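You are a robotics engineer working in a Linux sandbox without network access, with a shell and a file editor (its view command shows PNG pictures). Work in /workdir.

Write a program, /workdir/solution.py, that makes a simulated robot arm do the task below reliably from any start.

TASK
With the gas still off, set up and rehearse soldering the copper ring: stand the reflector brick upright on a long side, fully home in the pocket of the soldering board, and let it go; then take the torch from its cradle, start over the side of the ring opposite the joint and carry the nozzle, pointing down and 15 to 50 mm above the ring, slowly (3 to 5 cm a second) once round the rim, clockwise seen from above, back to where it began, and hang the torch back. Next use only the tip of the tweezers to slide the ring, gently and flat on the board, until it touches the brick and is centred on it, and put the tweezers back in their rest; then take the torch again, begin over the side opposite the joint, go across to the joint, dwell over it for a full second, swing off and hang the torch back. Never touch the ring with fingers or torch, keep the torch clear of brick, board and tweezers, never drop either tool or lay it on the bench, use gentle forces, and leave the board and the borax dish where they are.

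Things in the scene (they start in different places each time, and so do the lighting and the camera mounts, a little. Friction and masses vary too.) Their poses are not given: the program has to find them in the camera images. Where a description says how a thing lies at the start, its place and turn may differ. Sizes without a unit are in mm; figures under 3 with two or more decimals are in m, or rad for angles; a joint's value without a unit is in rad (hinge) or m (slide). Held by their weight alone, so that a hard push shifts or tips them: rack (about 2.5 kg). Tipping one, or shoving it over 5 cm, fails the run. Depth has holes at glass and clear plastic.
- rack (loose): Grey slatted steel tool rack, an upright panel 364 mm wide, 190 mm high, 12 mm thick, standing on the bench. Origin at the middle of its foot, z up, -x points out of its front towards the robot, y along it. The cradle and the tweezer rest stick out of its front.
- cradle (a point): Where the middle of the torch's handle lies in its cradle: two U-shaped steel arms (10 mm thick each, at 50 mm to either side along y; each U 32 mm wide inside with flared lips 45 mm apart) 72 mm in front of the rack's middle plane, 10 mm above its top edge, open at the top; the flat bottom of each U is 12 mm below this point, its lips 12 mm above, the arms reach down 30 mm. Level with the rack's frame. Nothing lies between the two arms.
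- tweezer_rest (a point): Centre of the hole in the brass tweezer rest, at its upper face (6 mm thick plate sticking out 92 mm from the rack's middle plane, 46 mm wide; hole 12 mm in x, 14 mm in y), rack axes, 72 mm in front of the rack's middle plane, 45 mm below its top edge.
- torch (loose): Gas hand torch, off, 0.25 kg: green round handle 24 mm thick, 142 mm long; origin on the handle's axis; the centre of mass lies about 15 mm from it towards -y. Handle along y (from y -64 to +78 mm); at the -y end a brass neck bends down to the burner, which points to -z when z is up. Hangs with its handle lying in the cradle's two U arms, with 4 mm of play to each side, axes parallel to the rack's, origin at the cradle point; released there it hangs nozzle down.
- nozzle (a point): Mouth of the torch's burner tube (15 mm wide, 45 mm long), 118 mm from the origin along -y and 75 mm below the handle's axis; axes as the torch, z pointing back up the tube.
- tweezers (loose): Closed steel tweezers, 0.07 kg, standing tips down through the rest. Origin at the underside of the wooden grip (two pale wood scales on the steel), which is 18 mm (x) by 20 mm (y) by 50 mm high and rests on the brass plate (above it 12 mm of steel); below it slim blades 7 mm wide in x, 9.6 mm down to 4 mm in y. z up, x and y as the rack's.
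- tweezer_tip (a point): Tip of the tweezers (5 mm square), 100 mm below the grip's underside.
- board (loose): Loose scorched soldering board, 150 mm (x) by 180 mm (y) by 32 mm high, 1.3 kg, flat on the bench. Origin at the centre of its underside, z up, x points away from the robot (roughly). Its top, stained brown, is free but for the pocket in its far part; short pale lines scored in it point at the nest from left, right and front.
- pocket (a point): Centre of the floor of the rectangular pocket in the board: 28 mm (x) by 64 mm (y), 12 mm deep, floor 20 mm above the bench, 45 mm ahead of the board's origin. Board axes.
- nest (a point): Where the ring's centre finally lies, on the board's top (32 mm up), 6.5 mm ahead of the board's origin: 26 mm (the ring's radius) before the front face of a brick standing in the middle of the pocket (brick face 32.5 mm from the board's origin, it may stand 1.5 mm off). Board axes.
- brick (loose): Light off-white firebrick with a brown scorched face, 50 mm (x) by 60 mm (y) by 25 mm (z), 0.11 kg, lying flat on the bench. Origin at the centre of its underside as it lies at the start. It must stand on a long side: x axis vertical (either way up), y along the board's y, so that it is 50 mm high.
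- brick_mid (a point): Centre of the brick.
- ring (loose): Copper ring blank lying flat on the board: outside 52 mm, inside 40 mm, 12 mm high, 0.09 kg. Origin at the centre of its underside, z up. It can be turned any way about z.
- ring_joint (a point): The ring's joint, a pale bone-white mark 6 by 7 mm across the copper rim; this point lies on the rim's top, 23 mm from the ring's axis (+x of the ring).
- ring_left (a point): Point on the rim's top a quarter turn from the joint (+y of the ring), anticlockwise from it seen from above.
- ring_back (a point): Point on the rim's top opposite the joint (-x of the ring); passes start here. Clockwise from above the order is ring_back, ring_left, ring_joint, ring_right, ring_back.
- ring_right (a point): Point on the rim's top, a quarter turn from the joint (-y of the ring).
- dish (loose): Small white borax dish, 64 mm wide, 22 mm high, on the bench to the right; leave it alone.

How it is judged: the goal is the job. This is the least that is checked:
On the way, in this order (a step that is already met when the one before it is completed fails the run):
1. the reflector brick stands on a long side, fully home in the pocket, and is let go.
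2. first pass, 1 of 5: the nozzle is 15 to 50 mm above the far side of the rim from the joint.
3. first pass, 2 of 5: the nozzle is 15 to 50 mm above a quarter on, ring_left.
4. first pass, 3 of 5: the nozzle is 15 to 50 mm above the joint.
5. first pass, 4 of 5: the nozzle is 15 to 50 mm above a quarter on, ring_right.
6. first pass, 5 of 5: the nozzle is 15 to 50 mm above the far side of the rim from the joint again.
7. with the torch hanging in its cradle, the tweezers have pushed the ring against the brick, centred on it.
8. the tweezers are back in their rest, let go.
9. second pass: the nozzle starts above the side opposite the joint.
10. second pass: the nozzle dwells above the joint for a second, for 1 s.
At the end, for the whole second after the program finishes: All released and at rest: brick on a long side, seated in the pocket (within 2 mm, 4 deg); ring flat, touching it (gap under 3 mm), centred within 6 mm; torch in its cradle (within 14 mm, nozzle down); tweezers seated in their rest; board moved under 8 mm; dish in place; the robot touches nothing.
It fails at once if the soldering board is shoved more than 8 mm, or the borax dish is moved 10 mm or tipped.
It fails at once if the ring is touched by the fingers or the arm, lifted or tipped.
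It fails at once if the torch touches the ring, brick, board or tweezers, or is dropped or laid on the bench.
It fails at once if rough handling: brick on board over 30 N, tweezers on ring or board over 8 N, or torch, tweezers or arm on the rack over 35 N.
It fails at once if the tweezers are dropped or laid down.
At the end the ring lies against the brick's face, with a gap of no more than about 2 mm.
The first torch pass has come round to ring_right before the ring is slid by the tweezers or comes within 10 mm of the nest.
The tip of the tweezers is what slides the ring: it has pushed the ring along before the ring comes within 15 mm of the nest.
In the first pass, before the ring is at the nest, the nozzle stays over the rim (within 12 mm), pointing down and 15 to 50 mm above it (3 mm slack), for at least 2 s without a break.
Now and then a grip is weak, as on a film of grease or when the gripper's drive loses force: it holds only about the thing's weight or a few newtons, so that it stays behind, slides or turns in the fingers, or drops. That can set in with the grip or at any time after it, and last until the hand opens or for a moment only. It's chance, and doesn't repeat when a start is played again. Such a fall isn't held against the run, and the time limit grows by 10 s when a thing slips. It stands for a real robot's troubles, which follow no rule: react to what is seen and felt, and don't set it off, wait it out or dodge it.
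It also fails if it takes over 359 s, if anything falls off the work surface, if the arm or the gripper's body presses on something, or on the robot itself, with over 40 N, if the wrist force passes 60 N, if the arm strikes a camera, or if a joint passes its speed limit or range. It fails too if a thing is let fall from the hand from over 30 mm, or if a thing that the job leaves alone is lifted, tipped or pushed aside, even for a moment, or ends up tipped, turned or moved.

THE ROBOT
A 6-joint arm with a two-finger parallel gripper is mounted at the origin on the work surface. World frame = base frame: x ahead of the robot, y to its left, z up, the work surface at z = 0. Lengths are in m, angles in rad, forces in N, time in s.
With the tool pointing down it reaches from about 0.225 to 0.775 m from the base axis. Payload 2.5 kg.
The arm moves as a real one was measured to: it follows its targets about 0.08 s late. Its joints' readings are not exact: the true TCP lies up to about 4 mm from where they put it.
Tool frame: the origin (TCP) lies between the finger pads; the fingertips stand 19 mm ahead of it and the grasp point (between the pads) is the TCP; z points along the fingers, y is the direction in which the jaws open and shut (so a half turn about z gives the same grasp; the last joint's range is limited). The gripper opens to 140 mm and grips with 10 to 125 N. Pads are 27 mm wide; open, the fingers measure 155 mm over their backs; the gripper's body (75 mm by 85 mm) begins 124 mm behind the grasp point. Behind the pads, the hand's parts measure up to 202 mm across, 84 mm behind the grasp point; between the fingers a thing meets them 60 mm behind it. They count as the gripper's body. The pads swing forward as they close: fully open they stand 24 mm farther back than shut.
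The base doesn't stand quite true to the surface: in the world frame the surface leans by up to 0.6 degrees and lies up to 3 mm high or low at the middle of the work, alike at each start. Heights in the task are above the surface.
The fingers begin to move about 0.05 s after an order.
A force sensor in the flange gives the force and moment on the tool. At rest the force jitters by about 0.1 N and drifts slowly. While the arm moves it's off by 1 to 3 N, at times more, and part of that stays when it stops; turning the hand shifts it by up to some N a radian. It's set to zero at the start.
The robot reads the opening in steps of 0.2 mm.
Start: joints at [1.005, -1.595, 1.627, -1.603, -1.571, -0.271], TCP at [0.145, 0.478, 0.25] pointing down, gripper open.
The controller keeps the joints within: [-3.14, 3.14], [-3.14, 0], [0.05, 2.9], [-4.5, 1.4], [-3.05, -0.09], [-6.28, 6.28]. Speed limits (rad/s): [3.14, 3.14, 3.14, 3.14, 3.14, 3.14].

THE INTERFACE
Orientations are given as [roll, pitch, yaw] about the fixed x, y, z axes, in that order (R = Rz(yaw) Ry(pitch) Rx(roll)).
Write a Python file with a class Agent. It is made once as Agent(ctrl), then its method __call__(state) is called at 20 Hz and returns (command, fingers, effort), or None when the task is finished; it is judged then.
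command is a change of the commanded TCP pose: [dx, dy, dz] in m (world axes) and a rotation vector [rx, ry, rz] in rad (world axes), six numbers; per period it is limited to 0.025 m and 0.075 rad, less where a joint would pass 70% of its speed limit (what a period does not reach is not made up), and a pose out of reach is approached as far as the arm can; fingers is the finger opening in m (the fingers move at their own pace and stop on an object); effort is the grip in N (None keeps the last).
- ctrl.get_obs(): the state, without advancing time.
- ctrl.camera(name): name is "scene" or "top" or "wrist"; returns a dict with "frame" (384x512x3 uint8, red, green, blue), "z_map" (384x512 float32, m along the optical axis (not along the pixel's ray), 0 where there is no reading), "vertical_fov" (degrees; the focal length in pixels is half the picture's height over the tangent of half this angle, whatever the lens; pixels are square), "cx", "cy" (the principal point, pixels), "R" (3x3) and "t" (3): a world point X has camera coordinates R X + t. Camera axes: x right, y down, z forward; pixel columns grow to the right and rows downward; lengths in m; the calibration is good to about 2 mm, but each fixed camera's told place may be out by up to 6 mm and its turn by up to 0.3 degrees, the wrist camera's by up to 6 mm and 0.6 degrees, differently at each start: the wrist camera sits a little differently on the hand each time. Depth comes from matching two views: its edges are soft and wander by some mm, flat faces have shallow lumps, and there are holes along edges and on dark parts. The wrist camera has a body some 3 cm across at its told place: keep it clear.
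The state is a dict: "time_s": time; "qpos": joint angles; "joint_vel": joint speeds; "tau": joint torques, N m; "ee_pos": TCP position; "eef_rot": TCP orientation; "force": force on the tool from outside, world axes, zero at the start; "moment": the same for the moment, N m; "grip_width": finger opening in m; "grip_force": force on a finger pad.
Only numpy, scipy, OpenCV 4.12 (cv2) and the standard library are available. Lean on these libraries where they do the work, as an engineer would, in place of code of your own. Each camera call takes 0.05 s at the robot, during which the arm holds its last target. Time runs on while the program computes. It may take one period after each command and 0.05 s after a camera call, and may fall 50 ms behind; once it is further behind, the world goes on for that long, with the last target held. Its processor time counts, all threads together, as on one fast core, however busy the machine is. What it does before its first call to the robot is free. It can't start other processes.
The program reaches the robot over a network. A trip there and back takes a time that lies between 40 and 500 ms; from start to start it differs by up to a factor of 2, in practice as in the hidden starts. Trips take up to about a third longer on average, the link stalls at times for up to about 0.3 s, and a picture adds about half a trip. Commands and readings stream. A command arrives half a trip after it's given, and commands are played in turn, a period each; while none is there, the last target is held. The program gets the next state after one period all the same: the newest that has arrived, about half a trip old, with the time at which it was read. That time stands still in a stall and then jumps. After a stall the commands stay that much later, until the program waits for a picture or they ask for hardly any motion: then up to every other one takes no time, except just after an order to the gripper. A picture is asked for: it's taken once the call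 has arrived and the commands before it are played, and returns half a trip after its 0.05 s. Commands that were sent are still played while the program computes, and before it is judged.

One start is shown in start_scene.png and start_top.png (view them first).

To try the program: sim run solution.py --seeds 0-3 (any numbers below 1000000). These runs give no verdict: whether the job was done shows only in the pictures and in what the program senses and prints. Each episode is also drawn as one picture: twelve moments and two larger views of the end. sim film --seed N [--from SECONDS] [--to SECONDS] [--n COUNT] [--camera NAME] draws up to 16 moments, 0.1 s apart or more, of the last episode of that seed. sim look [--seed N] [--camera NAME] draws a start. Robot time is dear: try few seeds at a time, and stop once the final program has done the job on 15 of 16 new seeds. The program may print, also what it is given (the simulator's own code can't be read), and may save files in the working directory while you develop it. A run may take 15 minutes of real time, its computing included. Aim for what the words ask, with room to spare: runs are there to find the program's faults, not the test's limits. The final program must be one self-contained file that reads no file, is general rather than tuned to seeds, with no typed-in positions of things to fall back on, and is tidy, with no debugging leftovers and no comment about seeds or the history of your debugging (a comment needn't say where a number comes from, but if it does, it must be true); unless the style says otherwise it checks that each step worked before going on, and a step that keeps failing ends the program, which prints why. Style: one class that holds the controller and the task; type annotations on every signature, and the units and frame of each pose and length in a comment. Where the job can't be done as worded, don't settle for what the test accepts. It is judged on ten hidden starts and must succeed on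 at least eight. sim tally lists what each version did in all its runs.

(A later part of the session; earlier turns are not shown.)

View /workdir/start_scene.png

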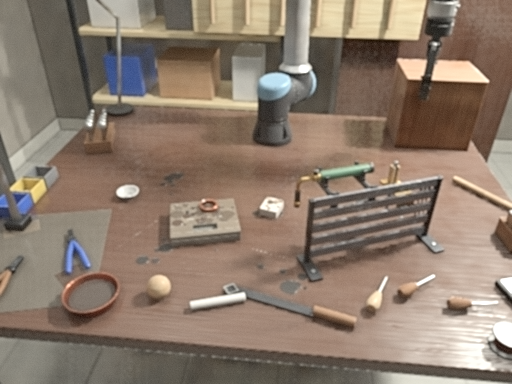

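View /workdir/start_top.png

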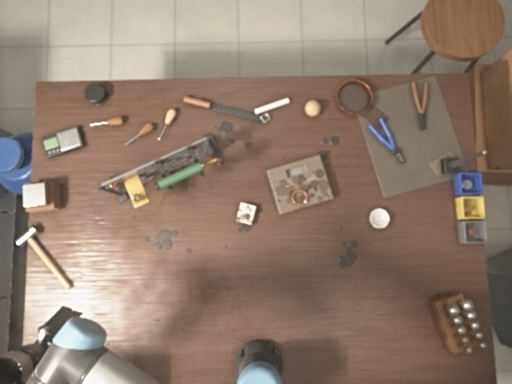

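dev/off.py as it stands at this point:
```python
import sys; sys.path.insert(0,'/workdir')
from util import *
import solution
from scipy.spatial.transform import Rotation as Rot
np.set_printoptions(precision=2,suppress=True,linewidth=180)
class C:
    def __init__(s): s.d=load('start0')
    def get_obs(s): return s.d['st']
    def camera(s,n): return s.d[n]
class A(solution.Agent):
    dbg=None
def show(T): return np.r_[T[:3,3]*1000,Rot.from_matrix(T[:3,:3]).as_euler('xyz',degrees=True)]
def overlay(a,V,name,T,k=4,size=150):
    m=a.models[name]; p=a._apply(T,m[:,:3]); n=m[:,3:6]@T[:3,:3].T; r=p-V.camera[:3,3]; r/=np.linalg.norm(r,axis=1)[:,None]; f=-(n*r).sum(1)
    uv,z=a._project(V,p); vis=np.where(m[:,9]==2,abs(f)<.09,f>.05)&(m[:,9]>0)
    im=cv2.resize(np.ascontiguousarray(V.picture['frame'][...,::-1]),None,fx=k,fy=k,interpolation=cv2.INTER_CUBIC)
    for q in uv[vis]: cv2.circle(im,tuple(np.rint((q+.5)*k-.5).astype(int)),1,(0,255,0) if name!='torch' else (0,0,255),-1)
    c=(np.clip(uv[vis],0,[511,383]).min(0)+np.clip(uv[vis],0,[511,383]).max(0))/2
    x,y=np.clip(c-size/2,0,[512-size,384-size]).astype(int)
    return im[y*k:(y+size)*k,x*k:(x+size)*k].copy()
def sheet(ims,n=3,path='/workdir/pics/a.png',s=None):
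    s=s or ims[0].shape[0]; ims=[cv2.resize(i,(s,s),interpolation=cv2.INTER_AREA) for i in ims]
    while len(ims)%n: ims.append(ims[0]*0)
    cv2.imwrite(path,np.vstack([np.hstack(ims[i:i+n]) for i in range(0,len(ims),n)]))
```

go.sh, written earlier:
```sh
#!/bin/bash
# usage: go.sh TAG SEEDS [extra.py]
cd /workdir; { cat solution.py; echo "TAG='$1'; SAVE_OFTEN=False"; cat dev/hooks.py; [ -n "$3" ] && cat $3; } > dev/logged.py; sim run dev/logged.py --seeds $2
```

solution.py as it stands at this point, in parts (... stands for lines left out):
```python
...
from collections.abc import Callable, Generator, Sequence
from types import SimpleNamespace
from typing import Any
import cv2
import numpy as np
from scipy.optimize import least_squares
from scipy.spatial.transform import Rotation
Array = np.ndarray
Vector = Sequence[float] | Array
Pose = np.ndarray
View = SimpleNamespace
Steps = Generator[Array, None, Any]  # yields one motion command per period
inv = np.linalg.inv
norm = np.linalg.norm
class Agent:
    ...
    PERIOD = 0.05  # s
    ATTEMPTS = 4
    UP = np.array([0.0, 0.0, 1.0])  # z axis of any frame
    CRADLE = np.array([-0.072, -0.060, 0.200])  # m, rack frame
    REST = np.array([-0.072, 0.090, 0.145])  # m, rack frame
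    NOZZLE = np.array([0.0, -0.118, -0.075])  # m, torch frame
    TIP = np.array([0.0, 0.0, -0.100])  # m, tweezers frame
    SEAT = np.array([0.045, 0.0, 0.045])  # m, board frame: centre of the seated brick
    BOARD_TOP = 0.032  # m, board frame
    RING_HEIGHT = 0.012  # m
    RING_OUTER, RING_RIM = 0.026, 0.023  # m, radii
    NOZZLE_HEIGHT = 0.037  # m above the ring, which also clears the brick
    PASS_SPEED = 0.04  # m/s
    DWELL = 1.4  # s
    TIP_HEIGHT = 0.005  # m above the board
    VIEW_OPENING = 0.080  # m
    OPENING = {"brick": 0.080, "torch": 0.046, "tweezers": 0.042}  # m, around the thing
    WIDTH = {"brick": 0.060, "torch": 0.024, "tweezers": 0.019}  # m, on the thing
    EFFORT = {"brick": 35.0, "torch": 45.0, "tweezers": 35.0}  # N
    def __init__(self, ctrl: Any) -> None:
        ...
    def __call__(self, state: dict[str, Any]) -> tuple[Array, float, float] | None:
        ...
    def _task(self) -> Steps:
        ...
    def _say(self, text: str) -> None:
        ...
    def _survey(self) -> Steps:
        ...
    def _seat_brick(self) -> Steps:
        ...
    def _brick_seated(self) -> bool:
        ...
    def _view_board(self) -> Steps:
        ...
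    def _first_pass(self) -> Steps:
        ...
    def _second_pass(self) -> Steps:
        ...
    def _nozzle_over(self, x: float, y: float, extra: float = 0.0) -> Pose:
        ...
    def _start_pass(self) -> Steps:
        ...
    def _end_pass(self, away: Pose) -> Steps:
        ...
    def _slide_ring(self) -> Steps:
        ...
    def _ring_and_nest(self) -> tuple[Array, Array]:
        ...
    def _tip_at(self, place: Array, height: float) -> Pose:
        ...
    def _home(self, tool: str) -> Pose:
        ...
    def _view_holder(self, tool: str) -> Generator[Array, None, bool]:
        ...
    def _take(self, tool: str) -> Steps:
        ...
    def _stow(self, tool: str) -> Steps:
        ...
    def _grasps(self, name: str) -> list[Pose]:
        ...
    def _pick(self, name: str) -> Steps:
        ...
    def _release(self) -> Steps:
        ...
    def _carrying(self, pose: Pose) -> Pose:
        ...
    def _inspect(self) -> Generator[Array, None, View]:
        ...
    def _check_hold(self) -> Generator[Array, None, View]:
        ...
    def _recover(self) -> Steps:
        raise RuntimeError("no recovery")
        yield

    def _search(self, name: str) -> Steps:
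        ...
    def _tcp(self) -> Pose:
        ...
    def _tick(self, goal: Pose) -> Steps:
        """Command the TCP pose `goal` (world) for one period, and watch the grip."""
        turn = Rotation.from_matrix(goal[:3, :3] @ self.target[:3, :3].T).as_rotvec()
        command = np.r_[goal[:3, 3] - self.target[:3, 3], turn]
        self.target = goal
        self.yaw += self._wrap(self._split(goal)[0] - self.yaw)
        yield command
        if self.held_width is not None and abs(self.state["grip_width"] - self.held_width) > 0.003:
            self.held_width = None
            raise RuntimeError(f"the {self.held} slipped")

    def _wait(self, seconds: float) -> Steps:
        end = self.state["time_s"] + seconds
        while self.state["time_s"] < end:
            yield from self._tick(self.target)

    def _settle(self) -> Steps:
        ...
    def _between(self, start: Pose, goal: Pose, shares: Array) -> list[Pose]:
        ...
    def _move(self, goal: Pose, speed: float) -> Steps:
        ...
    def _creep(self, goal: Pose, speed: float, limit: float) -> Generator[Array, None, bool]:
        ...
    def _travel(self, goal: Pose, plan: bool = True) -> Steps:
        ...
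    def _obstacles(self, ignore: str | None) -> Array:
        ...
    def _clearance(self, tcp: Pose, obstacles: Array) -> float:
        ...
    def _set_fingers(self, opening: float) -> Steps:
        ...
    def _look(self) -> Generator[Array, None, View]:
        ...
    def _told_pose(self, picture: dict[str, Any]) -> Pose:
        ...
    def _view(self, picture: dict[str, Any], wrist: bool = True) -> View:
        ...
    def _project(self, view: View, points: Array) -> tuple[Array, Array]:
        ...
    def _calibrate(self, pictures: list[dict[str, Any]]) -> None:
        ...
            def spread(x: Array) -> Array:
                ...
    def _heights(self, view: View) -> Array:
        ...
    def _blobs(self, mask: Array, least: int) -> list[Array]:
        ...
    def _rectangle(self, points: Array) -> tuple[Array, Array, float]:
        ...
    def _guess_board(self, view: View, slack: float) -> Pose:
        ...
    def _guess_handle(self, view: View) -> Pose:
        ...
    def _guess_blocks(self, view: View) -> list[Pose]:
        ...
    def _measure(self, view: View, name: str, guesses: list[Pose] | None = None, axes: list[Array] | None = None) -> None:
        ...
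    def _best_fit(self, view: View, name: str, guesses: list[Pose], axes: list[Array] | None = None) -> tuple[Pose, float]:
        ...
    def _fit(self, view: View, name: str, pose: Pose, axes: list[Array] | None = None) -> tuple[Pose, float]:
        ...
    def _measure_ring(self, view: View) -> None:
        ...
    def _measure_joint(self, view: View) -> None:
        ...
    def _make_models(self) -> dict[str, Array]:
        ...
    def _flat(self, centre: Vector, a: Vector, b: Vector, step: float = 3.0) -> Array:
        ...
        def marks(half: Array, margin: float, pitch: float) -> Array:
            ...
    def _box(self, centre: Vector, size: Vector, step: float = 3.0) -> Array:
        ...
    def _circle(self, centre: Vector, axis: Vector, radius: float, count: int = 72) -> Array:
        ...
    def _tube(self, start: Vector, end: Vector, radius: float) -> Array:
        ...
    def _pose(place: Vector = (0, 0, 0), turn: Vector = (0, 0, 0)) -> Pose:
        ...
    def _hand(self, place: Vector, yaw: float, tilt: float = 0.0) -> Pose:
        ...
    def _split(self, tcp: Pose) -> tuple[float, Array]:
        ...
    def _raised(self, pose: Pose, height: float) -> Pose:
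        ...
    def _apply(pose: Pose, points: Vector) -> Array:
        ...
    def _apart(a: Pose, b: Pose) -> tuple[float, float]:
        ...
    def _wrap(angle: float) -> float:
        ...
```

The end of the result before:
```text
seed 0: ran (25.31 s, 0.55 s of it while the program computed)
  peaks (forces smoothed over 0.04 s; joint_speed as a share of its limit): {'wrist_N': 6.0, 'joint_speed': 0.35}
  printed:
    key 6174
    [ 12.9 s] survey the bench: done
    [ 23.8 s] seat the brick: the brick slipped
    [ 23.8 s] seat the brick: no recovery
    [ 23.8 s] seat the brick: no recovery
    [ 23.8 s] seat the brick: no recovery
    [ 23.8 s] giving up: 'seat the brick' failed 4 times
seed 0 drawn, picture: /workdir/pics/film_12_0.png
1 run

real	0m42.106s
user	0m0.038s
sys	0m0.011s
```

```bash
cd /workdir/dev; cat > tr.py <<'EOF'
from off import *
D=load(sys.argv[1]); t0,t1=map(float,sys.argv[2:4]); k=int(sys.argv[4]) if len(sys.argv)>4 else 1
for st,T,o,h in D['log'][::k]:
    if t0<=st['time_s']<=t1: print('%.2f'%st['time_s'],T[:3,3]*1000,st['ee_pos']*1000,'F',st['force'],'M',st['moment']*1000,'o %.0f w %.1f gf %.1f'%(o*1000,st['grip_width']*1000,st['grip_force']),h)
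EOF
python3 tr.py run_a_6174 20.5 24
```

View /workdir/pics/film_12_0.png

```text
20.53 [423.99 -17.45  61.98] [425.19 -25.36  65.03] F [ -0.37 -14.04  -5.44] M [-1902.72   -35.73   -87.6 ] o 80 w 80.0 gf 0.0 None
20.58 [423.93 -16.63  61.17] [424.98 -24.06  64.56] F [ -0.19 -13.55  -5.47] M [-1884.     -24.49   -84.67] o 80 w 80.0 gf 0.0 None
20.63 [423.85 -15.54  60.1 ] [424.69 -22.15  63.94] F [ -0.33 -13.82  -6.52] M [-1859.1    -19.82   -91.71] o 80 w 80.0 gf 0.0 None
20.69 [423.75 -14.21  58.8 ] [424.29 -19.86  63.23] F [ -0.05 -12.84  -6.19] M [-1810.43   -10.86   -88.46] o 80 w 80.0 gf 0.0 None
20.73 [423.64 -12.69  57.3 ] [424.11 -18.77  62.9 ] F [ -0.87 -12.33  -5.96] M [-1784.52   -23.2    -71.43] o 80 w 80.0 gf 0.0 None
20.78 [423.52 -10.99  55.63] [424.03 -18.13  62.64] F [ -1.05 -13.23  -5.49] M [-1813.12   -16.1    -71.66] o 80 w 80.0 gf 0.0 None
20.84 [423.39  -9.16  53.83] [424.02 -17.59  62.14] F [ -0.59 -13.73  -5.29] M [-1834.51   -18.11   -88.24] o 80 w 80.0 gf 0.0 None
20.89 [423.25  -7.22  51.93] [423.98 -16.9   61.44] F [ -0.76 -13.99  -5.7 ] M [-1850.25   -11.3    -77.19] o 80 w 80.0 gf 0.0 None
20.93 [423.11  -5.22  49.96] [423.91 -16.09  60.64] F [ -1.11 -13.68  -6.44] M [-1854.17    -2.27   -63.95] o 80 w 80.0 gf 0.0 None
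20.99 [422.96  -3.19  47.96] [423.82 -14.71  59.26] F [ -0.82 -13.85  -5.43] M [-1839.58   -24.53   -74.01] o 80 w 80.0 gf 0.0 None
21.03 [422.82  -1.16  45.96] [423.74 -13.54  58.1 ] F [ -0.76 -13.26  -5.81] M [-1842.04   -25.16   -83.95] o 80 w 80.0 gf 0.0 None
21.07 [422.67   0.84  44.  ] [423.65 -12.22  56.81] F [ -0.15 -13.66  -5.69] M [-1829.76   -22.32   -76.53] o 80 w 80.0 gf 0.0 None
21.12 [422.53   2.78  42.1 ] [423.52 -10.49  55.11] F [ -0.55 -13.18  -5.49] M [-1845.74   -23.72   -74.55] o 80 w 80.0 gf 0.0 None
21.18 [422.4    4.61  40.3 ] [423.39  -8.65  53.29] F [ -0.9  -13.57  -5.33] M [-1823.63   -16.76   -71.89] o 80 w 80.0 gf 0.0 None
21.23 [422.28   6.31  38.63] [423.21  -6.36  51.06] F [  0.19 -13.64  -5.44] M [-1836.56   -19.32   -78.42] o 80 w 80.0 gf 0.0 None
21.28 [422.17   7.83  37.13] [423.06  -4.34  49.08] F [ -0.69 -12.12  -5.6 ] M [-1821.59   -24.77   -75.99] o 80 w 80.0 gf 0.0 None
21.33 [422.08   9.16  35.82] [422.9   -2.31  47.09] F [ -0.27 -13.02  -5.55] M [-1822.85   -17.59   -66.35] o 80 w 80.0 gf 0.0 None
21.39 [422.    10.25  34.75] [422.74   0.03  44.79] F [ -0.8  -13.22  -5.6 ] M [-1834.45   -24.35   -91.84] o 80 w 80.0 gf 0.0 None
21.44 [421.94  11.07  33.95] [422.59   1.99  42.87] F [ -1.02 -12.68  -5.82] M [-1837.06    -5.3    -76.26] o 80 w 80.0 gf 0.0 None
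21.48 [421.9   11.59  33.44] [422.5    3.25  41.64] F [ -0.88 -13.12  -5.9 ] M [-1852.15   -17.18   -74.25] o 80 w 80.0 gf 0.0 None
21.53 [421.89  11.77  33.26] [422.34   5.33  39.6 ] F [ -1.27 -12.72  -6.02] M [-1853.67   -20.     -67.24] o 80 w 80.0 gf 0.0 None
21.59 [421.88  11.88  33.15] [422.2    7.21  37.77] F [ -0.43 -13.26  -6.54] M [-1857.85   -11.12   -93.98] o 80 w 80.0 gf 0.0 None
21.62 [421.86  12.19  32.85] [422.13   8.16  36.82] F [ -0.38 -13.35  -6.32] M [-1870.85   -20.34   -87.84] o 80 w 80.0 gf 0.0 None
21.68 [421.83  12.66  32.39] [422.02   9.41  35.6 ] F [ -0.69 -12.92  -6.72] M [-1849.28   -13.09   -68.46] o 80 w 80.0 gf 0.0 None
21.74 [421.78  13.24  31.81] [421.98  10.58  34.45] F [ -0.48 -12.93  -6.1 ] M [-1837.15   -21.54   -91.65] o 80 w 80.0 gf 0.0 None
21.78 [421.74  13.91  31.16] [421.9   11.17  33.88] F [ -0.05 -12.43  -5.96] M [-1829.67   -24.13   -90.36] o 80 w 80.0 gf 0.0 None
21.83 [421.69  14.62  30.46] [421.86  11.6   33.47] F [ -0.19 -12.58  -5.7 ] M [-1819.76   -21.68   -79.11] o 80 w 80.0 gf 0.0 None
21.89 [421.63  15.32  29.77] [421.86  11.84  33.22] F [ -0.52 -13.22  -5.9 ] M [-1837.23   -35.02   -75.45] o 80 w 80.0 gf 0.0 None
21.94 [421.59  15.99  29.11] [421.87  12.05  32.98] F [ -0.38 -12.94  -5.28] M [-1838.49   -34.3    -82.57] o 80 w 80.0 gf 0.0 None
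21.99 [421.54  16.57  28.54] [421.86  12.41  32.61] F [ -0.56 -13.29  -5.4 ] M [-1830.94   -16.05   -71.68] o 80 w 80.0 gf 0.0 None
22.03 [421.51  17.04  28.08] [421.83  12.84  32.2 ] F [ -0.7  -12.95  -5.25] M [-1829.     -16.38   -75.69] o 80 w 80.0 gf 0.0 None
22.08 [421.49  17.35  27.77] [421.79  13.43  31.61] F [ -0.5  -13.34  -5.3 ] M [-1833.95   -22.81   -82.9 ] o 80 w 80.0 gf 0.0 None
22.14 [421.48  17.46  27.66] [421.72  14.21  30.85] F [ -0.25 -13.16  -5.8 ] M [-1847.27   -25.57   -78.93] o 80 w 80.0 gf 0.0 None
22.18 [421.48  17.46  27.66] [421.68  14.8   30.27] F [ -0.52 -13.27  -6.25] M [-1849.77   -28.31   -79.53] o 80 w 80.0 gf 0.0 None
22.23 [421.48  17.46  27.66] [421.63  15.49  29.6 ] F [ -1.16 -13.11  -5.64] M [-1837.56   -14.61   -71.76] o 80 w 80.0 gf 0.0 None
22.28 [421.48  17.46  27.66] [421.57  16.13  28.98] F [ -0.77 -13.    -6.04] M [-1844.76   -11.01   -69.2 ] o 80 w 80.0 gf 0.0 None
22.33 [421.48  17.46  27.66] [421.52  16.68  28.44] F [ -0.28 -12.82  -5.83] M [-1839.9    -27.14   -90.46] o 80 w 80.0 gf 0.0 None
22.39 [421.48  17.46  27.66] [421.48  17.16  27.98] F [ -0.7  -12.87  -6.04] M [-1822.54   -27.31   -68.36] o 80 w 80.0 gf 0.0 None
22.44 [421.48  17.46  27.66] [421.46  17.38  27.76] F [ -0.45 -12.74  -5.97] M [-1834.91   -22.55   -82.84] o 80 w 80.0 gf 0.0 None
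22.49 [421.48  17.46  27.66] [421.46  17.46  27.68] F [ -0.5  -12.89  -5.93] M [-1836.34   -25.68   -77.22] o 0 w 80.0 gf 0.0 None
22.54 [421.48  17.46  27.66] [421.47  17.47  27.66] F [ -0.3  -13.25  -5.85] M [-1836.6    -37.24   -77.21] o 0 w 80.0 gf 0.0 None
22.57 [421.48  17.46  27.66] [421.48  17.47  27.66] F [ -0.64 -12.76  -5.72] M [-1844.02   -28.14   -84.79] o 0 w 80.0 gf 0.0 None
22.63 [421.48  17.46  27.66] [421.48  17.47  27.66] F [ -0.44 -12.99  -5.98] M [-1839.71   -14.26   -82.21] o 0 w 80.0 gf 0.0 None
22.68 [421.48  17.46  27.66] [421.48  17.47  27.66] F [ -0.26 -12.93  -5.91] M [-1846.26   -16.9    -86.1 ] o 0 w 80.0 gf 0.0 None
22.72 [421.48  17.46  27.66] [421.48  17.46  27.66] F [ -0.52 -13.08  -5.58] M [-1842.38   -25.84   -80.12] o 0 w 80.0 gf 0.0 None
22.77 [421.48  17.46  27.66] [421.49  17.46  27.66] F [ -0.43 -13.01  -6.12] M [-1839.02   -24.07   -80.68] o 0 w 75.9 gf 0.0 None
22.83 [421.48  17.46  27.66] [421.48  17.46  27.66] F [ -0.33 -12.73  -5.56] M [-1830.47   -26.46   -90.36] o 0 w 61.9 gf 0.0 None
22.89 [421.48  17.46  27.66] [421.6   17.52  27.87] F [ -0.95 -12.95  -0.34] M [-678.97  133.01   51.56] o 0 w 58.4 gf 35.2 None
22.93 [421.48  17.46  27.66] [421.61  17.52  27.87] F [ -1.21 -13.05  -0.41] M [-642.49  139.81   60.57] o 0 w 58.4 gf 35.2 None
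22.98 [421.48  17.46  27.66] [421.61  17.51  27.87] F [ -1.09 -13.26  -0.4 ] M [-636.47  140.28   49.43] o 0 w 58.4 gf 35.2 None
23.03 [421.48  17.46  27.66] [421.61  17.51  27.87] F [ -1.26 -13.2   -0.35] M [-660.12  131.6    44.61] o 0 w 58.4 gf 35.2 None
23.08 [421.48  17.46  28.25] [421.61  17.52  27.87] F [ -1.23 -13.12  -0.55] M [-645.96  133.24   53.44] o 0 w 58.4 gf 35.2 brick
23.13 [421.48  17.46  29.88] [421.61  17.52  27.87] F [ -1.03 -13.31  -0.35] M [-650.2   120.63   52.61] o 0 w 58.4 gf 35.2 brick
23.19 [421.48  17.46  32.35] [421.61  17.52  27.87] F [ -1.13 -13.37  -0.11] M [-653.    146.34   55.03] o 0 w 58.4 gf 35.2 brick
23.23 [421.48  17.46  35.44] [421.61  17.52  27.87] F [ -1.17 -13.4   -0.21] M [-658.28  131.09   45.28] o 0 w 58.4 gf 35.2 brick
23.27 [421.48  17.46  38.95] [421.61  17.52  27.87] F [ -1.13 -13.    -0.6 ] M [-663.13  147.66   45.23] o 0 w 58.4 gf 35.2 brick
23.33 [421.48  17.46  42.66] [421.6   17.52  27.89] F [ -0.9  -12.83  -1.51] M [-831.81   51.75  -24.26] o 0 w 58.4 gf 35.2 brick
23.38 [421.48  17.46  46.38] [421.53  17.51  28.  ] F [ -0.52 -12.89  -7.26] M [-2133.83   -56.16   -98.28] o 0 w 58.4 gf 35.0 brick
23.43 [421.48  17.46  49.88] [421.39  17.49  28.91] F [ -0.73 -12.9   -6.85] M [-2116.19   -34.63   -55.5 ] o 0 w 59.1 gf 17.8 brick
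23.48 [421.48  17.46  52.97] [421.36  17.52  30.71] F [ -0.42 -12.69  -7.  ] M [-2031.01   -46.8    -68.13] o 0 w 59.6 gf 8.8 brick
23.53 [421.48  17.46  55.44] [421.38  17.52  33.29] F [ -0.49 -12.41  -7.47] M [-1990.25   -33.38   -64.21] o 0 w 59.6 gf 7.8 brick
23.58 [421.48  17.46  57.07] [421.4   17.52  36.44] F [  0.33 -13.33  -7.01] M [-1978.02   -47.     -95.83] o 0 w 59.6 gf 6.9 brick
23.62 [421.48  17.46  57.66] [421.43  17.5   39.35] F [ -0.24 -13.36  -7.03] M [-1964.1    -30.33  -101.66] o 0 w 59.6 gf 6.0 brick
23.68 [421.53  16.83  58.29] [421.46  17.48  43.01] F [ -2.19 -13.34  -6.24] M [-1902.39   -48.09   -99.9 ] o 0 w 59.6 gf 4.2 brick
23.73 [421.65  15.04  60.04] [421.5   17.46  46.66] F [ -0.63 -13.42  -6.02] M [-1906.3    -84.94  -133.46] o 0 w 58.9 gf 4.0 brick
23.78 [421.65  15.04  60.04] [421.55  17.43  50.61] F [  0.09 -12.78  -5.42] M [-1815.62    -3.36   -77.91] o 0 w 42.8 gf 0.0 brick
```

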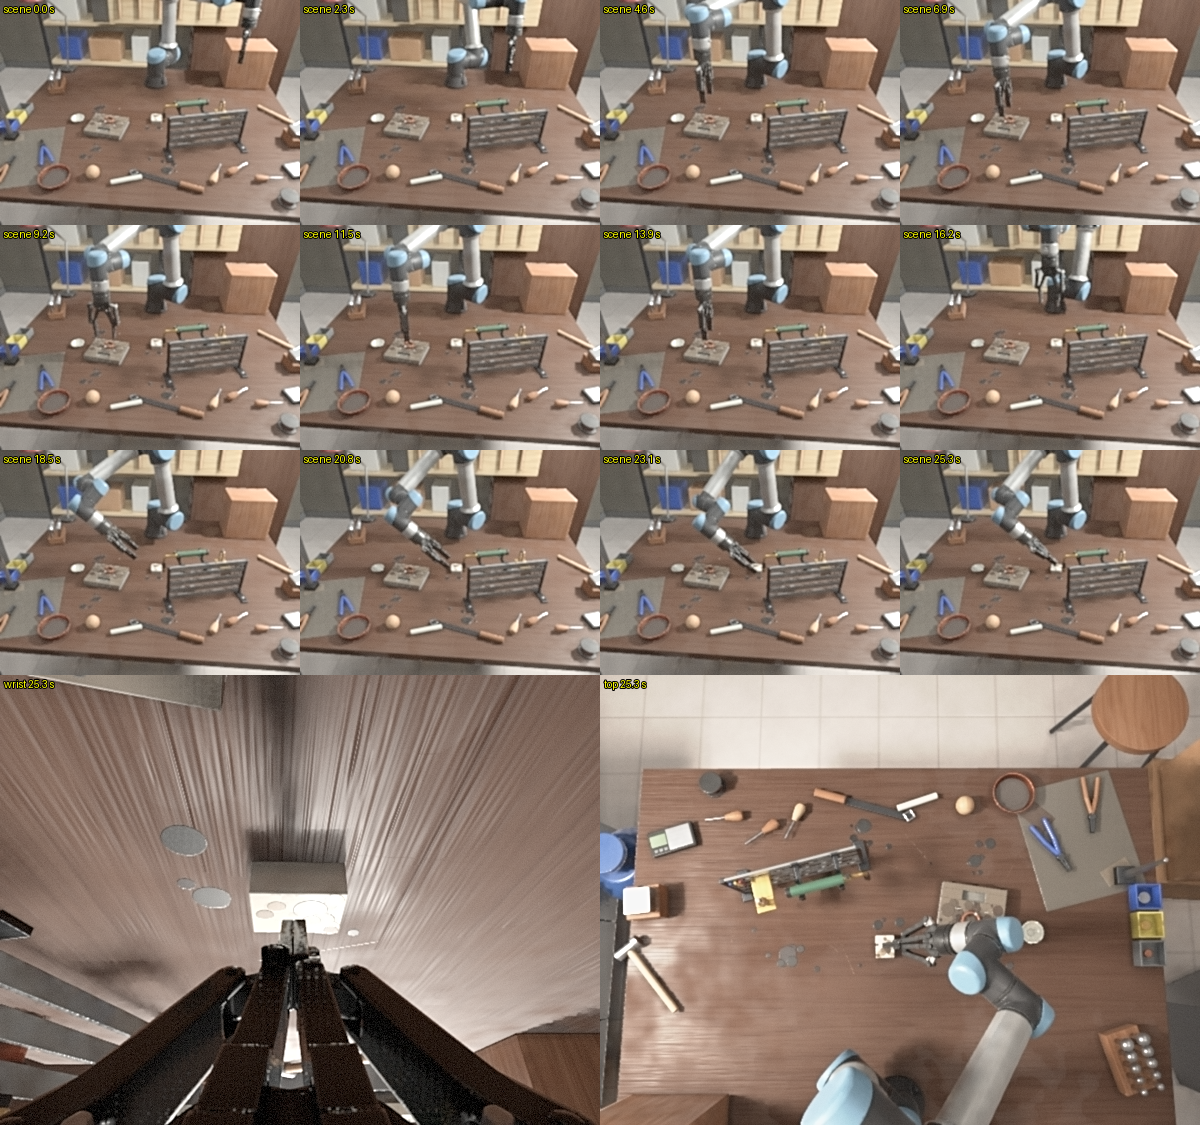

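```bash
cd /workdir; python3 - <<'EOF'
s=open('solution.py').read()
def rep(a,b):
    global s
    assert s.count(a)==1,(a,s.count(a)); s=s.replace(a,b)
rep('''        raise RuntimeError("no recovery")
        yield
''','''        self.held_width = None
        yield from self._wait(0.8)
        if self.held and self.state["grip_width"] < 0.003:
            self.held = None
            yield from self._move(self._raised(self.target, 0.03), 0.1)
        elif self.held:
            raise RuntimeError("no recovery")
        self.opening = self.VIEW_OPENING
''')
open('solution.py','w').write(s)
EOF
time dev/go.sh a 0-1
```

```text
seed 0: ran (191.13 s, 1.38 s of it while the program computed)
  peaks (forces smoothed over 0.04 s; joint_speed as a share of its limit): {'wrist_N': 7.29, 'joint_speed': 0.46}
  printed:
    key 6174
    [ 12.9 s] survey the bench: done
    [ 44.4 s] seat the brick: done
    [ 70.2 s] first pass: done
    [ 91.0 s] hang the torch: done
    [121.6 s] slide the ring: done
    [139.1 s] put the tweezers back: done
    [168.7 s] second pass: done
    [189.4 s] hang the torch again: done
    [189.4 s] finished
seed 1: ran (195.52 s, 0.85 s of it while the program computed)
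  peaks (forces smoothed over 0.04 s; joint_speed as a share of its limit): {'wrist_N': 7.47, 'joint_speed': 0.44}
  printed:
    key 16060
    [ 13.6 s] survey the bench: done
    [ 41.1 s] seat the brick: done
    [ 67.9 s] first pass: done
    [ 89.3 s] hang the torch: done
    [123.2 s] slide the ring: done
    [141.8 s] put the tweezers back: done
    [172.5 s] second pass: done
    [193.9 s] hang the torch again: done
    [193.9 s] finished
seed 0 drawn, picture: /workdir/pics/film_14_0.png
seed 1 drawn, picture: /workdir/pics/film_14_1.png
2 run

real	3m58.981s
user	0m0.042s
sys	0m0.015s
```

View /workdir/pics/film_14_0.png

```bash
cd /workdir/dev; cat > fl.py <<'EOF'
from off import *
D=load(sys.argv[1]); a=A(C()); a.mount,a.mount_error,a.depth_scale=D['cal']; inv=np.linalg.inv
t0,t1=(float(sys.argv[2]),float(sys.argv[3])) if len(sys.argv)>3 else (12,999)
ims=[]; sel=[int(x) for x in sys.argv[4].split(',')] if len(sys.argv)>4 else []
ev=[(t,'>>> '+x) for t,x in D['notes']]
for j,(i,name,T,q,g,held,tcp,poses,t) in enumerate(D['fits']):
    if name==held: s='in hand %s'%show(inv(tcp)@T)
    elif name in('ring','brick'): s='on board %s'%show(inv(poses['board'])@T)
    elif name in('torch','tweezers'): s='vs home %s'%show(inv(poses['rack']@a._pose(a.CRADLE if name=='torch' else a.REST))@T)
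    else: s=str(show(T))
    ev.append((t,'%3d pic %2d %-8s %.2f n=%d %s'%(j,i,name,q,len(g),s)))
    if j in sel:
        V=a._view(D['pics'][i]); ims.append(overlay(a,V,name,T if q>0 else g[0],size={'board':330,'rack':330,'torch':270}.get(name,140)))
for t,x in sorted(ev,key=lambda e:e[0]):
    if t0<=t<=t1: print('%6.1f'%t,x)
if ims: sheet(ims,s=520)
EOF
python3 fl.py run_a_6174; python3 fl.py run_a_16060 25 145
```

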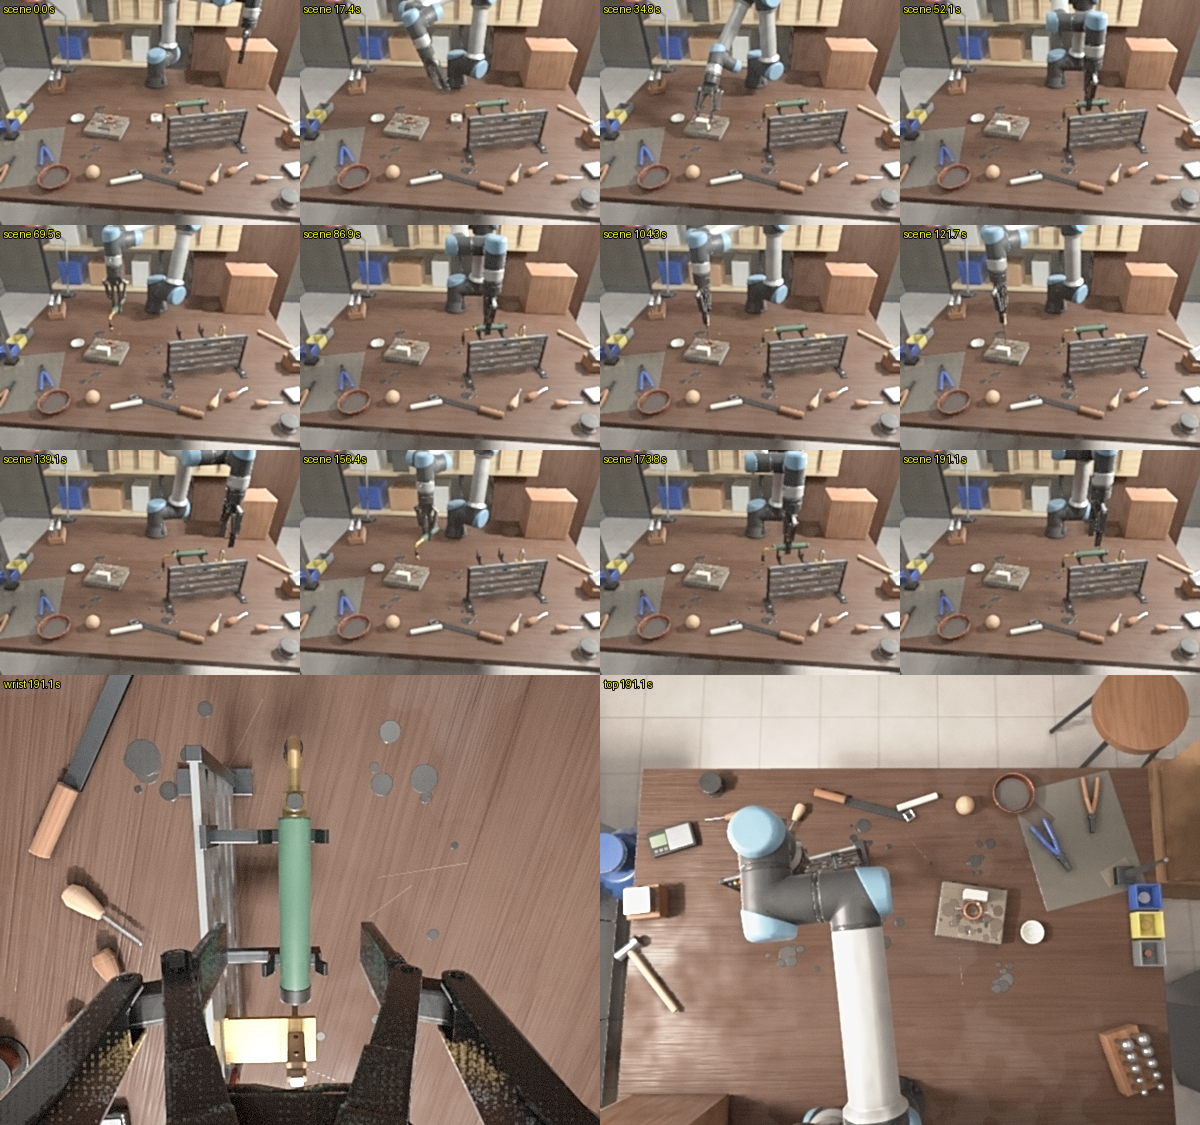

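```text
  12.9 >>> survey the bench: done
  12.9   0 pic  1 board    0.85 n=1 [ 509.11 -215.5     4.15   -0.4     1.38   -8.51]
  12.9   1 pic  2 board    0.94 n=1 [ 510.06 -215.17    3.78   -0.4     1.39   -8.48]
  12.9   2 pic  3 board    0.91 n=1 [ 507.13 -211.13    3.88    0.28    1.07   -8.52]
  12.9   3 pic  4 board    0.92 n=1 [ 511.09 -208.19    3.75    0.01    0.33   -8.56]
  12.9   4 pic  1 board    0.86 n=1 [ 510.41 -211.78    2.85   -0.22    0.77   -8.56]
  12.9   5 pic  2 board    0.95 n=1 [ 510.68 -211.57    2.78   -0.21    0.88   -8.47]
  12.9   6 pic  3 board    0.92 n=1 [ 510.71 -211.79    2.86   -0.21    0.83   -8.46]
  12.9   7 pic  4 board    0.94 n=1 [ 510.4  -211.72    2.86   -0.14    0.91   -8.53]
  12.9   8 pic  4 board    0.94 n=1 [ 510.44 -211.61    1.96   -0.17    0.9    -8.79]
  12.9   9 pic  4 ring     0.89 n=1 on board [-24.96   1.81  31.11  -0.     0.    -0.  ]
  16.1  10 pic  5 brick    0.80 n=1 on board [-124.88  223.19   11.51   -0.8     1.84  -78.16]
  20.3  11 pic  6 brick    0.91 n=1 on board [-126.26  226.47   12.26    0.28   -0.74  102.06]
  31.5  12 pic  7 brick    0.94 n=1 in hand [  -1.25   -0.11   19.24 -180.    -45.61  180.  ]
  31.5  13 pic  7 board    0.87 n=1 [ 511.27 -210.42    0.71    0.07    0.85   -8.92]
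  35.5  14 pic  8 brick    0.96 n=1 in hand [  -1.12   -0.15   19.06 -180.    -45.93  180.  ]
  35.5  15 pic  8 board    0.93 n=1 [ 511.47 -210.27    0.79    0.05    0.73   -9.05]
  44.4 >>> seat the brick: done
  44.4  16 pic  9 board    0.92 n=1 [ 510.38 -211.55    1.41   -0.29    0.78   -8.85]
  44.4  17 pic  9 brick    0.92 n=1 on board [  44.93    0.12   44.72 -168.93   88.6    11.79]
  44.4  18 pic  9 ring     0.90 n=1 on board [-24.83   1.55  31.29   0.     0.     0.  ]
  48.3  19 pic 10 torch    0.79 n=3 vs home [-7.17 -4.34  0.44 -0.2   0.13  0.99]
  48.3  20 pic 10 rack     0.77 n=3 [615.94 253.28   1.28  -0.1    1.08  14.25]
  48.3  21 pic 10 rack     0.77 n=1 [615.97 253.31   1.28  -0.09   1.07  14.26]
  48.3  22 pic 10 torch    0.79 n=1 vs home [ 0.51  5.74 -0.18 -0.15 -0.88  0.04]
  54.5  23 pic 11 torch    0.87 n=1 in hand [-14.26  -0.02  -7.36 179.89  -0.36 -90.  ]
  61.1  24 pic 12 torch    0.85 n=1 in hand [ -14.96   -0.18   -7.39 -179.99   -0.59  -90.  ]
  70.2 >>> first pass: done
  70.2  25 pic 13 torch    0.87 n=1 in hand [-14.97  -0.19  -7.37 179.92  -0.59 -90.  ]
  77.0  26 pic 14 torch    0.83 n=1 in hand [-14.12  -0.13  -7.34 179.99  -0.46 -90.  ]
  77.0  27 pic 14 rack     0.83 n=1 [614.82 252.98   0.8   -0.32   1.44  14.16]
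  91.0 >>> hang the torch: done
  91.0  28 pic 15 rack     0.80 n=1 [616.12 253.63   1.26  -0.01   0.92  14.38]
  91.0  29 pic 15 torch    0.77 n=1 vs home [-0.11  1.93  0.09  0.01  0.39 -0.17]
  93.0  30 pic 16 rack     0.81 n=1 [617.99 254.04   2.64   0.13   0.42  13.94]
  93.0  31 pic 16 tweezers 0.81 n=1 vs home [-0.18  0.36 -0.12 -0.    0.    0.  ]
  99.0  32 pic 17 tweezers 0.78 n=1 in hand [  0.3    0.04  30.58 179.45   0.   -90.  ]
 104.2  33 pic 18 tweezers 0.81 n=1 in hand [  0.4    0.02  30.37 179.76   0.   -90.  ]
 104.2  34 pic 18 board    0.90 n=1 [ 509.94 -212.38    1.59   -0.24    0.84   -8.84]
 104.2  35 pic 18 brick    0.90 n=1 on board [  45.04    0.88   44.53 -149.05   88.42   31.38]
 104.2  36 pic 18 ring     0.79 n=1 on board [-24.86   2.17  31.2    0.     0.    -0.  ]
 112.9  37 pic 19 tweezers 0.83 n=1 in hand [  0.36  -0.01  30.66 179.6    0.   -90.  ]
 112.9  38 pic 19 board    0.91 n=1 [ 510.2  -212.2     1.88   -0.14    0.72   -8.92]
 112.9  39 pic 19 brick    0.87 n=1 on board [ 44.29   0.66  44.71 -98.34  89.53  82.84]
 112.9  40 pic 19 ring     0.98 n=1 on board [ 0.24  2.18 31.22  0.    0.   -0.  ]
 120.4  41 pic 20 tweezers 0.80 n=1 in hand [  0.37   0.15  30.52 179.72   0.   -90.  ]
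 120.4  42 pic 20 board    0.89 n=1 [ 510.23 -212.24    1.95   -0.23    0.78   -8.79]
 120.4  43 pic 20 brick    0.86 n=1 on board [ 43.88   0.62  44.58  -6.14  89.44 171.7 ]
 120.4  44 pic 20 ring     0.88 n=1 on board [ 4.89  0.6  30.83 -0.    0.    0.  ]
 121.6 >>> slide the ring: done
 127.3  45 pic 21 tweezers 0.82 n=1 in hand [  0.39  -0.26  30.42 179.65   0.   -90.  ]
 127.3  46 pic 21 rack     0.77 n=1 [617.78 253.22   2.54  -0.05   0.63  14.23]
 139.1 >>> put the tweezers back: done
 139.1  47 pic 22 rack     0.82 n=1 [617.91 253.     2.95  -0.22   0.46  13.95]
 139.1  48 pic 22 tweezers 0.78 n=1 vs home [-0.48 -0.83  0.7  -0.    0.    0.  ]
 143.7  49 pic 23 board    0.94 n=1 [ 510.38 -211.64    1.4    -0.12    0.85   -8.79]
 143.7  50 pic 23 brick    0.95 n=1 on board [  44.93    0.15   44.72 -176.99   88.34    3.57]
 143.7  51 pic 23 ring     0.94 n=1 on board [ 4.91 -0.13 31.35  0.    0.    0.  ]
 147.6  52 pic 24 rack     0.82 n=1 [616.12 253.35   1.29  -0.02   0.97  14.3 ]
 147.6  53 pic 24 torch    0.77 n=1 vs home [-0.22  2.2  -0.02 -0.2   0.05  0.07]
 153.5  54 pic 25 torch    0.87 n=1 in hand [ -14.11   -0.07   -7.41 -179.89    0.17  -90.  ]
 160.2  55 pic 26 torch    0.85 n=1 in hand [-15.14  -0.22  -7.34 179.9   -0.56 -90.  ]
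 168.7 >>> second pass: done
 168.7  56 pic 27 torch    0.88 n=1 in hand [ -15.21   -0.27   -7.43 -179.92   -0.62  -90.  ]
 175.4  57 pic 28 torch    0.85 n=1 in hand [-14.04  -0.11  -7.34 180.    -0.22 -90.  ]
 175.4  58 pic 28 rack     0.79 n=1 [614.15 252.23   0.48  -0.49   1.71  14.14]
 189.4 >>> hang the torch again: done
 189.4 >>> finished
 189.4  59 pic 29 rack     0.81 n=1 [616.37 253.44   1.31  -0.07   0.86  14.36]
 189.4  60 pic 29 torch    0.80 n=1 vs home [ 0.12  2.15 -0.17 -0.05  0.09 -0.27]
  30.0  12 pic  7 brick    0.95 n=1 in hand [  -1.32    0.01   19.21 -180.    -46.19  180.  ]
  30.0  13 pic  7 board    0.89 n=1 [ 510.52 -149.96    0.85   -0.18    1.15   -7.43]
  31.7  14 pic  8 brick    0.96 n=1 in hand [ -1.28  -0.16  19.18 180.   -46.26 180.  ]
  31.7  15 pic  8 board    0.87 n=1 [ 510.35 -149.95    1.26   -0.03    0.92   -7.31]
  41.1 >>> seat the brick: done
  41.1  16 pic  9 board    0.94 n=1 [ 509.98 -151.28    1.52   -0.23    0.83   -7.17]
  41.1  17 pic  9 brick    0.96 n=1 on board [ 44.9    0.12  44.75 179.02  88.21  -0.35]
  41.1  18 pic  9 ring     0.96 n=1 on board [-40.22  -3.77  31.46  -0.     0.     0.  ]
  45.2  19 pic 10 torch    0.79 n=3 vs home [ -2.94 -17.09   9.53   0.     0.54   2.01]
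  45.2  20 pic 10 rack     0.79 n=3 [623.91 340.86   2.05   0.1    0.52  24.87]
  45.2  21 pic 10 rack     0.79 n=1 [623.93 340.9    2.05   0.11   0.5   24.87]
  45.2  22 pic 10 torch    0.79 n=1 vs home [ 0.81  0.11  0.27 -0.12  0.06 -0.13]
  51.7  23 pic 11 torch    0.86 n=1 in hand [-15.65  -0.4   -7.33 179.85  -0.9  -90.  ]
  58.6  24 pic 12 torch    0.89 n=1 in hand [-14.98  -0.25  -7.45 179.99   0.49 -90.  ]
  67.9 >>> first pass: done
  67.9  25 pic 13 torch    0.86 n=1 in hand [-14.96  -0.17  -7.51 179.94   0.62 -90.  ]
  74.9  26 pic 14 torch    0.89 n=1 in hand [-15.72  -0.34  -7.4  179.97  -0.88 -90.  ]
  74.9  27 pic 14 rack     0.81 n=1 [620.03 338.82   1.61  -0.03   1.64  25.2 ]
  89.3 >>> hang the torch: done
  89.3  28 pic 15 rack     0.76 n=1 [623.44 340.26   1.93  -0.02   0.67  24.89]
  89.3  29 pic 15 torch    0.77 n=1 vs home [-0.4  -1.07  0.11  0.13  0.43  0.49]
  91.4  30 pic 16 rack     0.84 n=1 [623.34 340.45   2.78   0.15   0.76  24.76]
  91.4  31 pic 16 tweezers 0.84 n=1 vs home [-0.04  0.17 -0.57 -0.    0.    0.  ]
  97.8  32 pic 17 tweezers 0.81 n=1 in hand [ -0.57   0.17  30.14 179.75   0.   -90.  ]
 103.3  33 pic 18 tweezers 0.80 n=1 in hand [ -0.55  -0.23  29.66 179.9    0.   -90.  ]
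 103.3  34 pic 18 board    0.87 n=1 [ 509.3  -151.9     1.69   -0.15    0.84   -7.22]
 103.3  35 pic 18 brick    0.90 n=1 on board [  43.99   -0.5    44.54   52.04   88.99 -127.61]
 103.3  36 pic 18 ring     0.76 n=1 on board [-40.04  -3.3   31.19   0.     0.    -0.  ]
 113.9  37 pic 19 tweezers 0.81 n=1 in hand [ -0.58  -0.17  29.77 179.82   0.   -90.  ]
 113.9  38 pic 19 board    0.91 n=1 [ 509.61 -151.69    1.99   -0.17    0.88   -7.25]
 113.9  39 pic 19 brick    0.90 n=1 on board [ 43.77   0.66  44.63 -18.21  89.41 160.82]
 113.9  40 pic 19 ring     0.91 n=1 on board [-0.97 -0.81 31.52 -0.    0.   -0.  ]
 122.1  41 pic 20 tweezers 0.82 n=1 in hand [ -0.38  -0.09  29.95 179.33   0.   -90.  ]
 122.1  42 pic 20 board    0.90 n=1 [ 509.64 -151.71    2.11   -0.16    0.83   -7.11]
 122.1  43 pic 20 brick    0.93 n=1 on board [ 43.71   1.71  45.04 -65.    87.34 114.52]
 122.1  44 pic 20 ring     0.93 n=1 on board [ 5.64  0.8  31.26 -0.    0.   -0.  ]
 123.2 >>> slide the ring: done
 129.2  45 pic 21 tweezers 0.81 n=1 in hand [  -0.54    0.32   29.98 -179.94    0.    -90.  ]
 129.2  46 pic 21 rack     0.79 n=1 [624.12 340.69   2.76   0.13   0.53  24.9 ]
 141.8 >>> put the tweezers back: done
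 141.8  47 pic 22 rack     0.83 n=1 [624.29 341.34   2.75   0.31   0.35  24.82]
 141.8  48 pic 22 tweezers 0.85 n=1 vs home [ 0.18 -0.5  -0.27 -0.    0.    0.  ]
```

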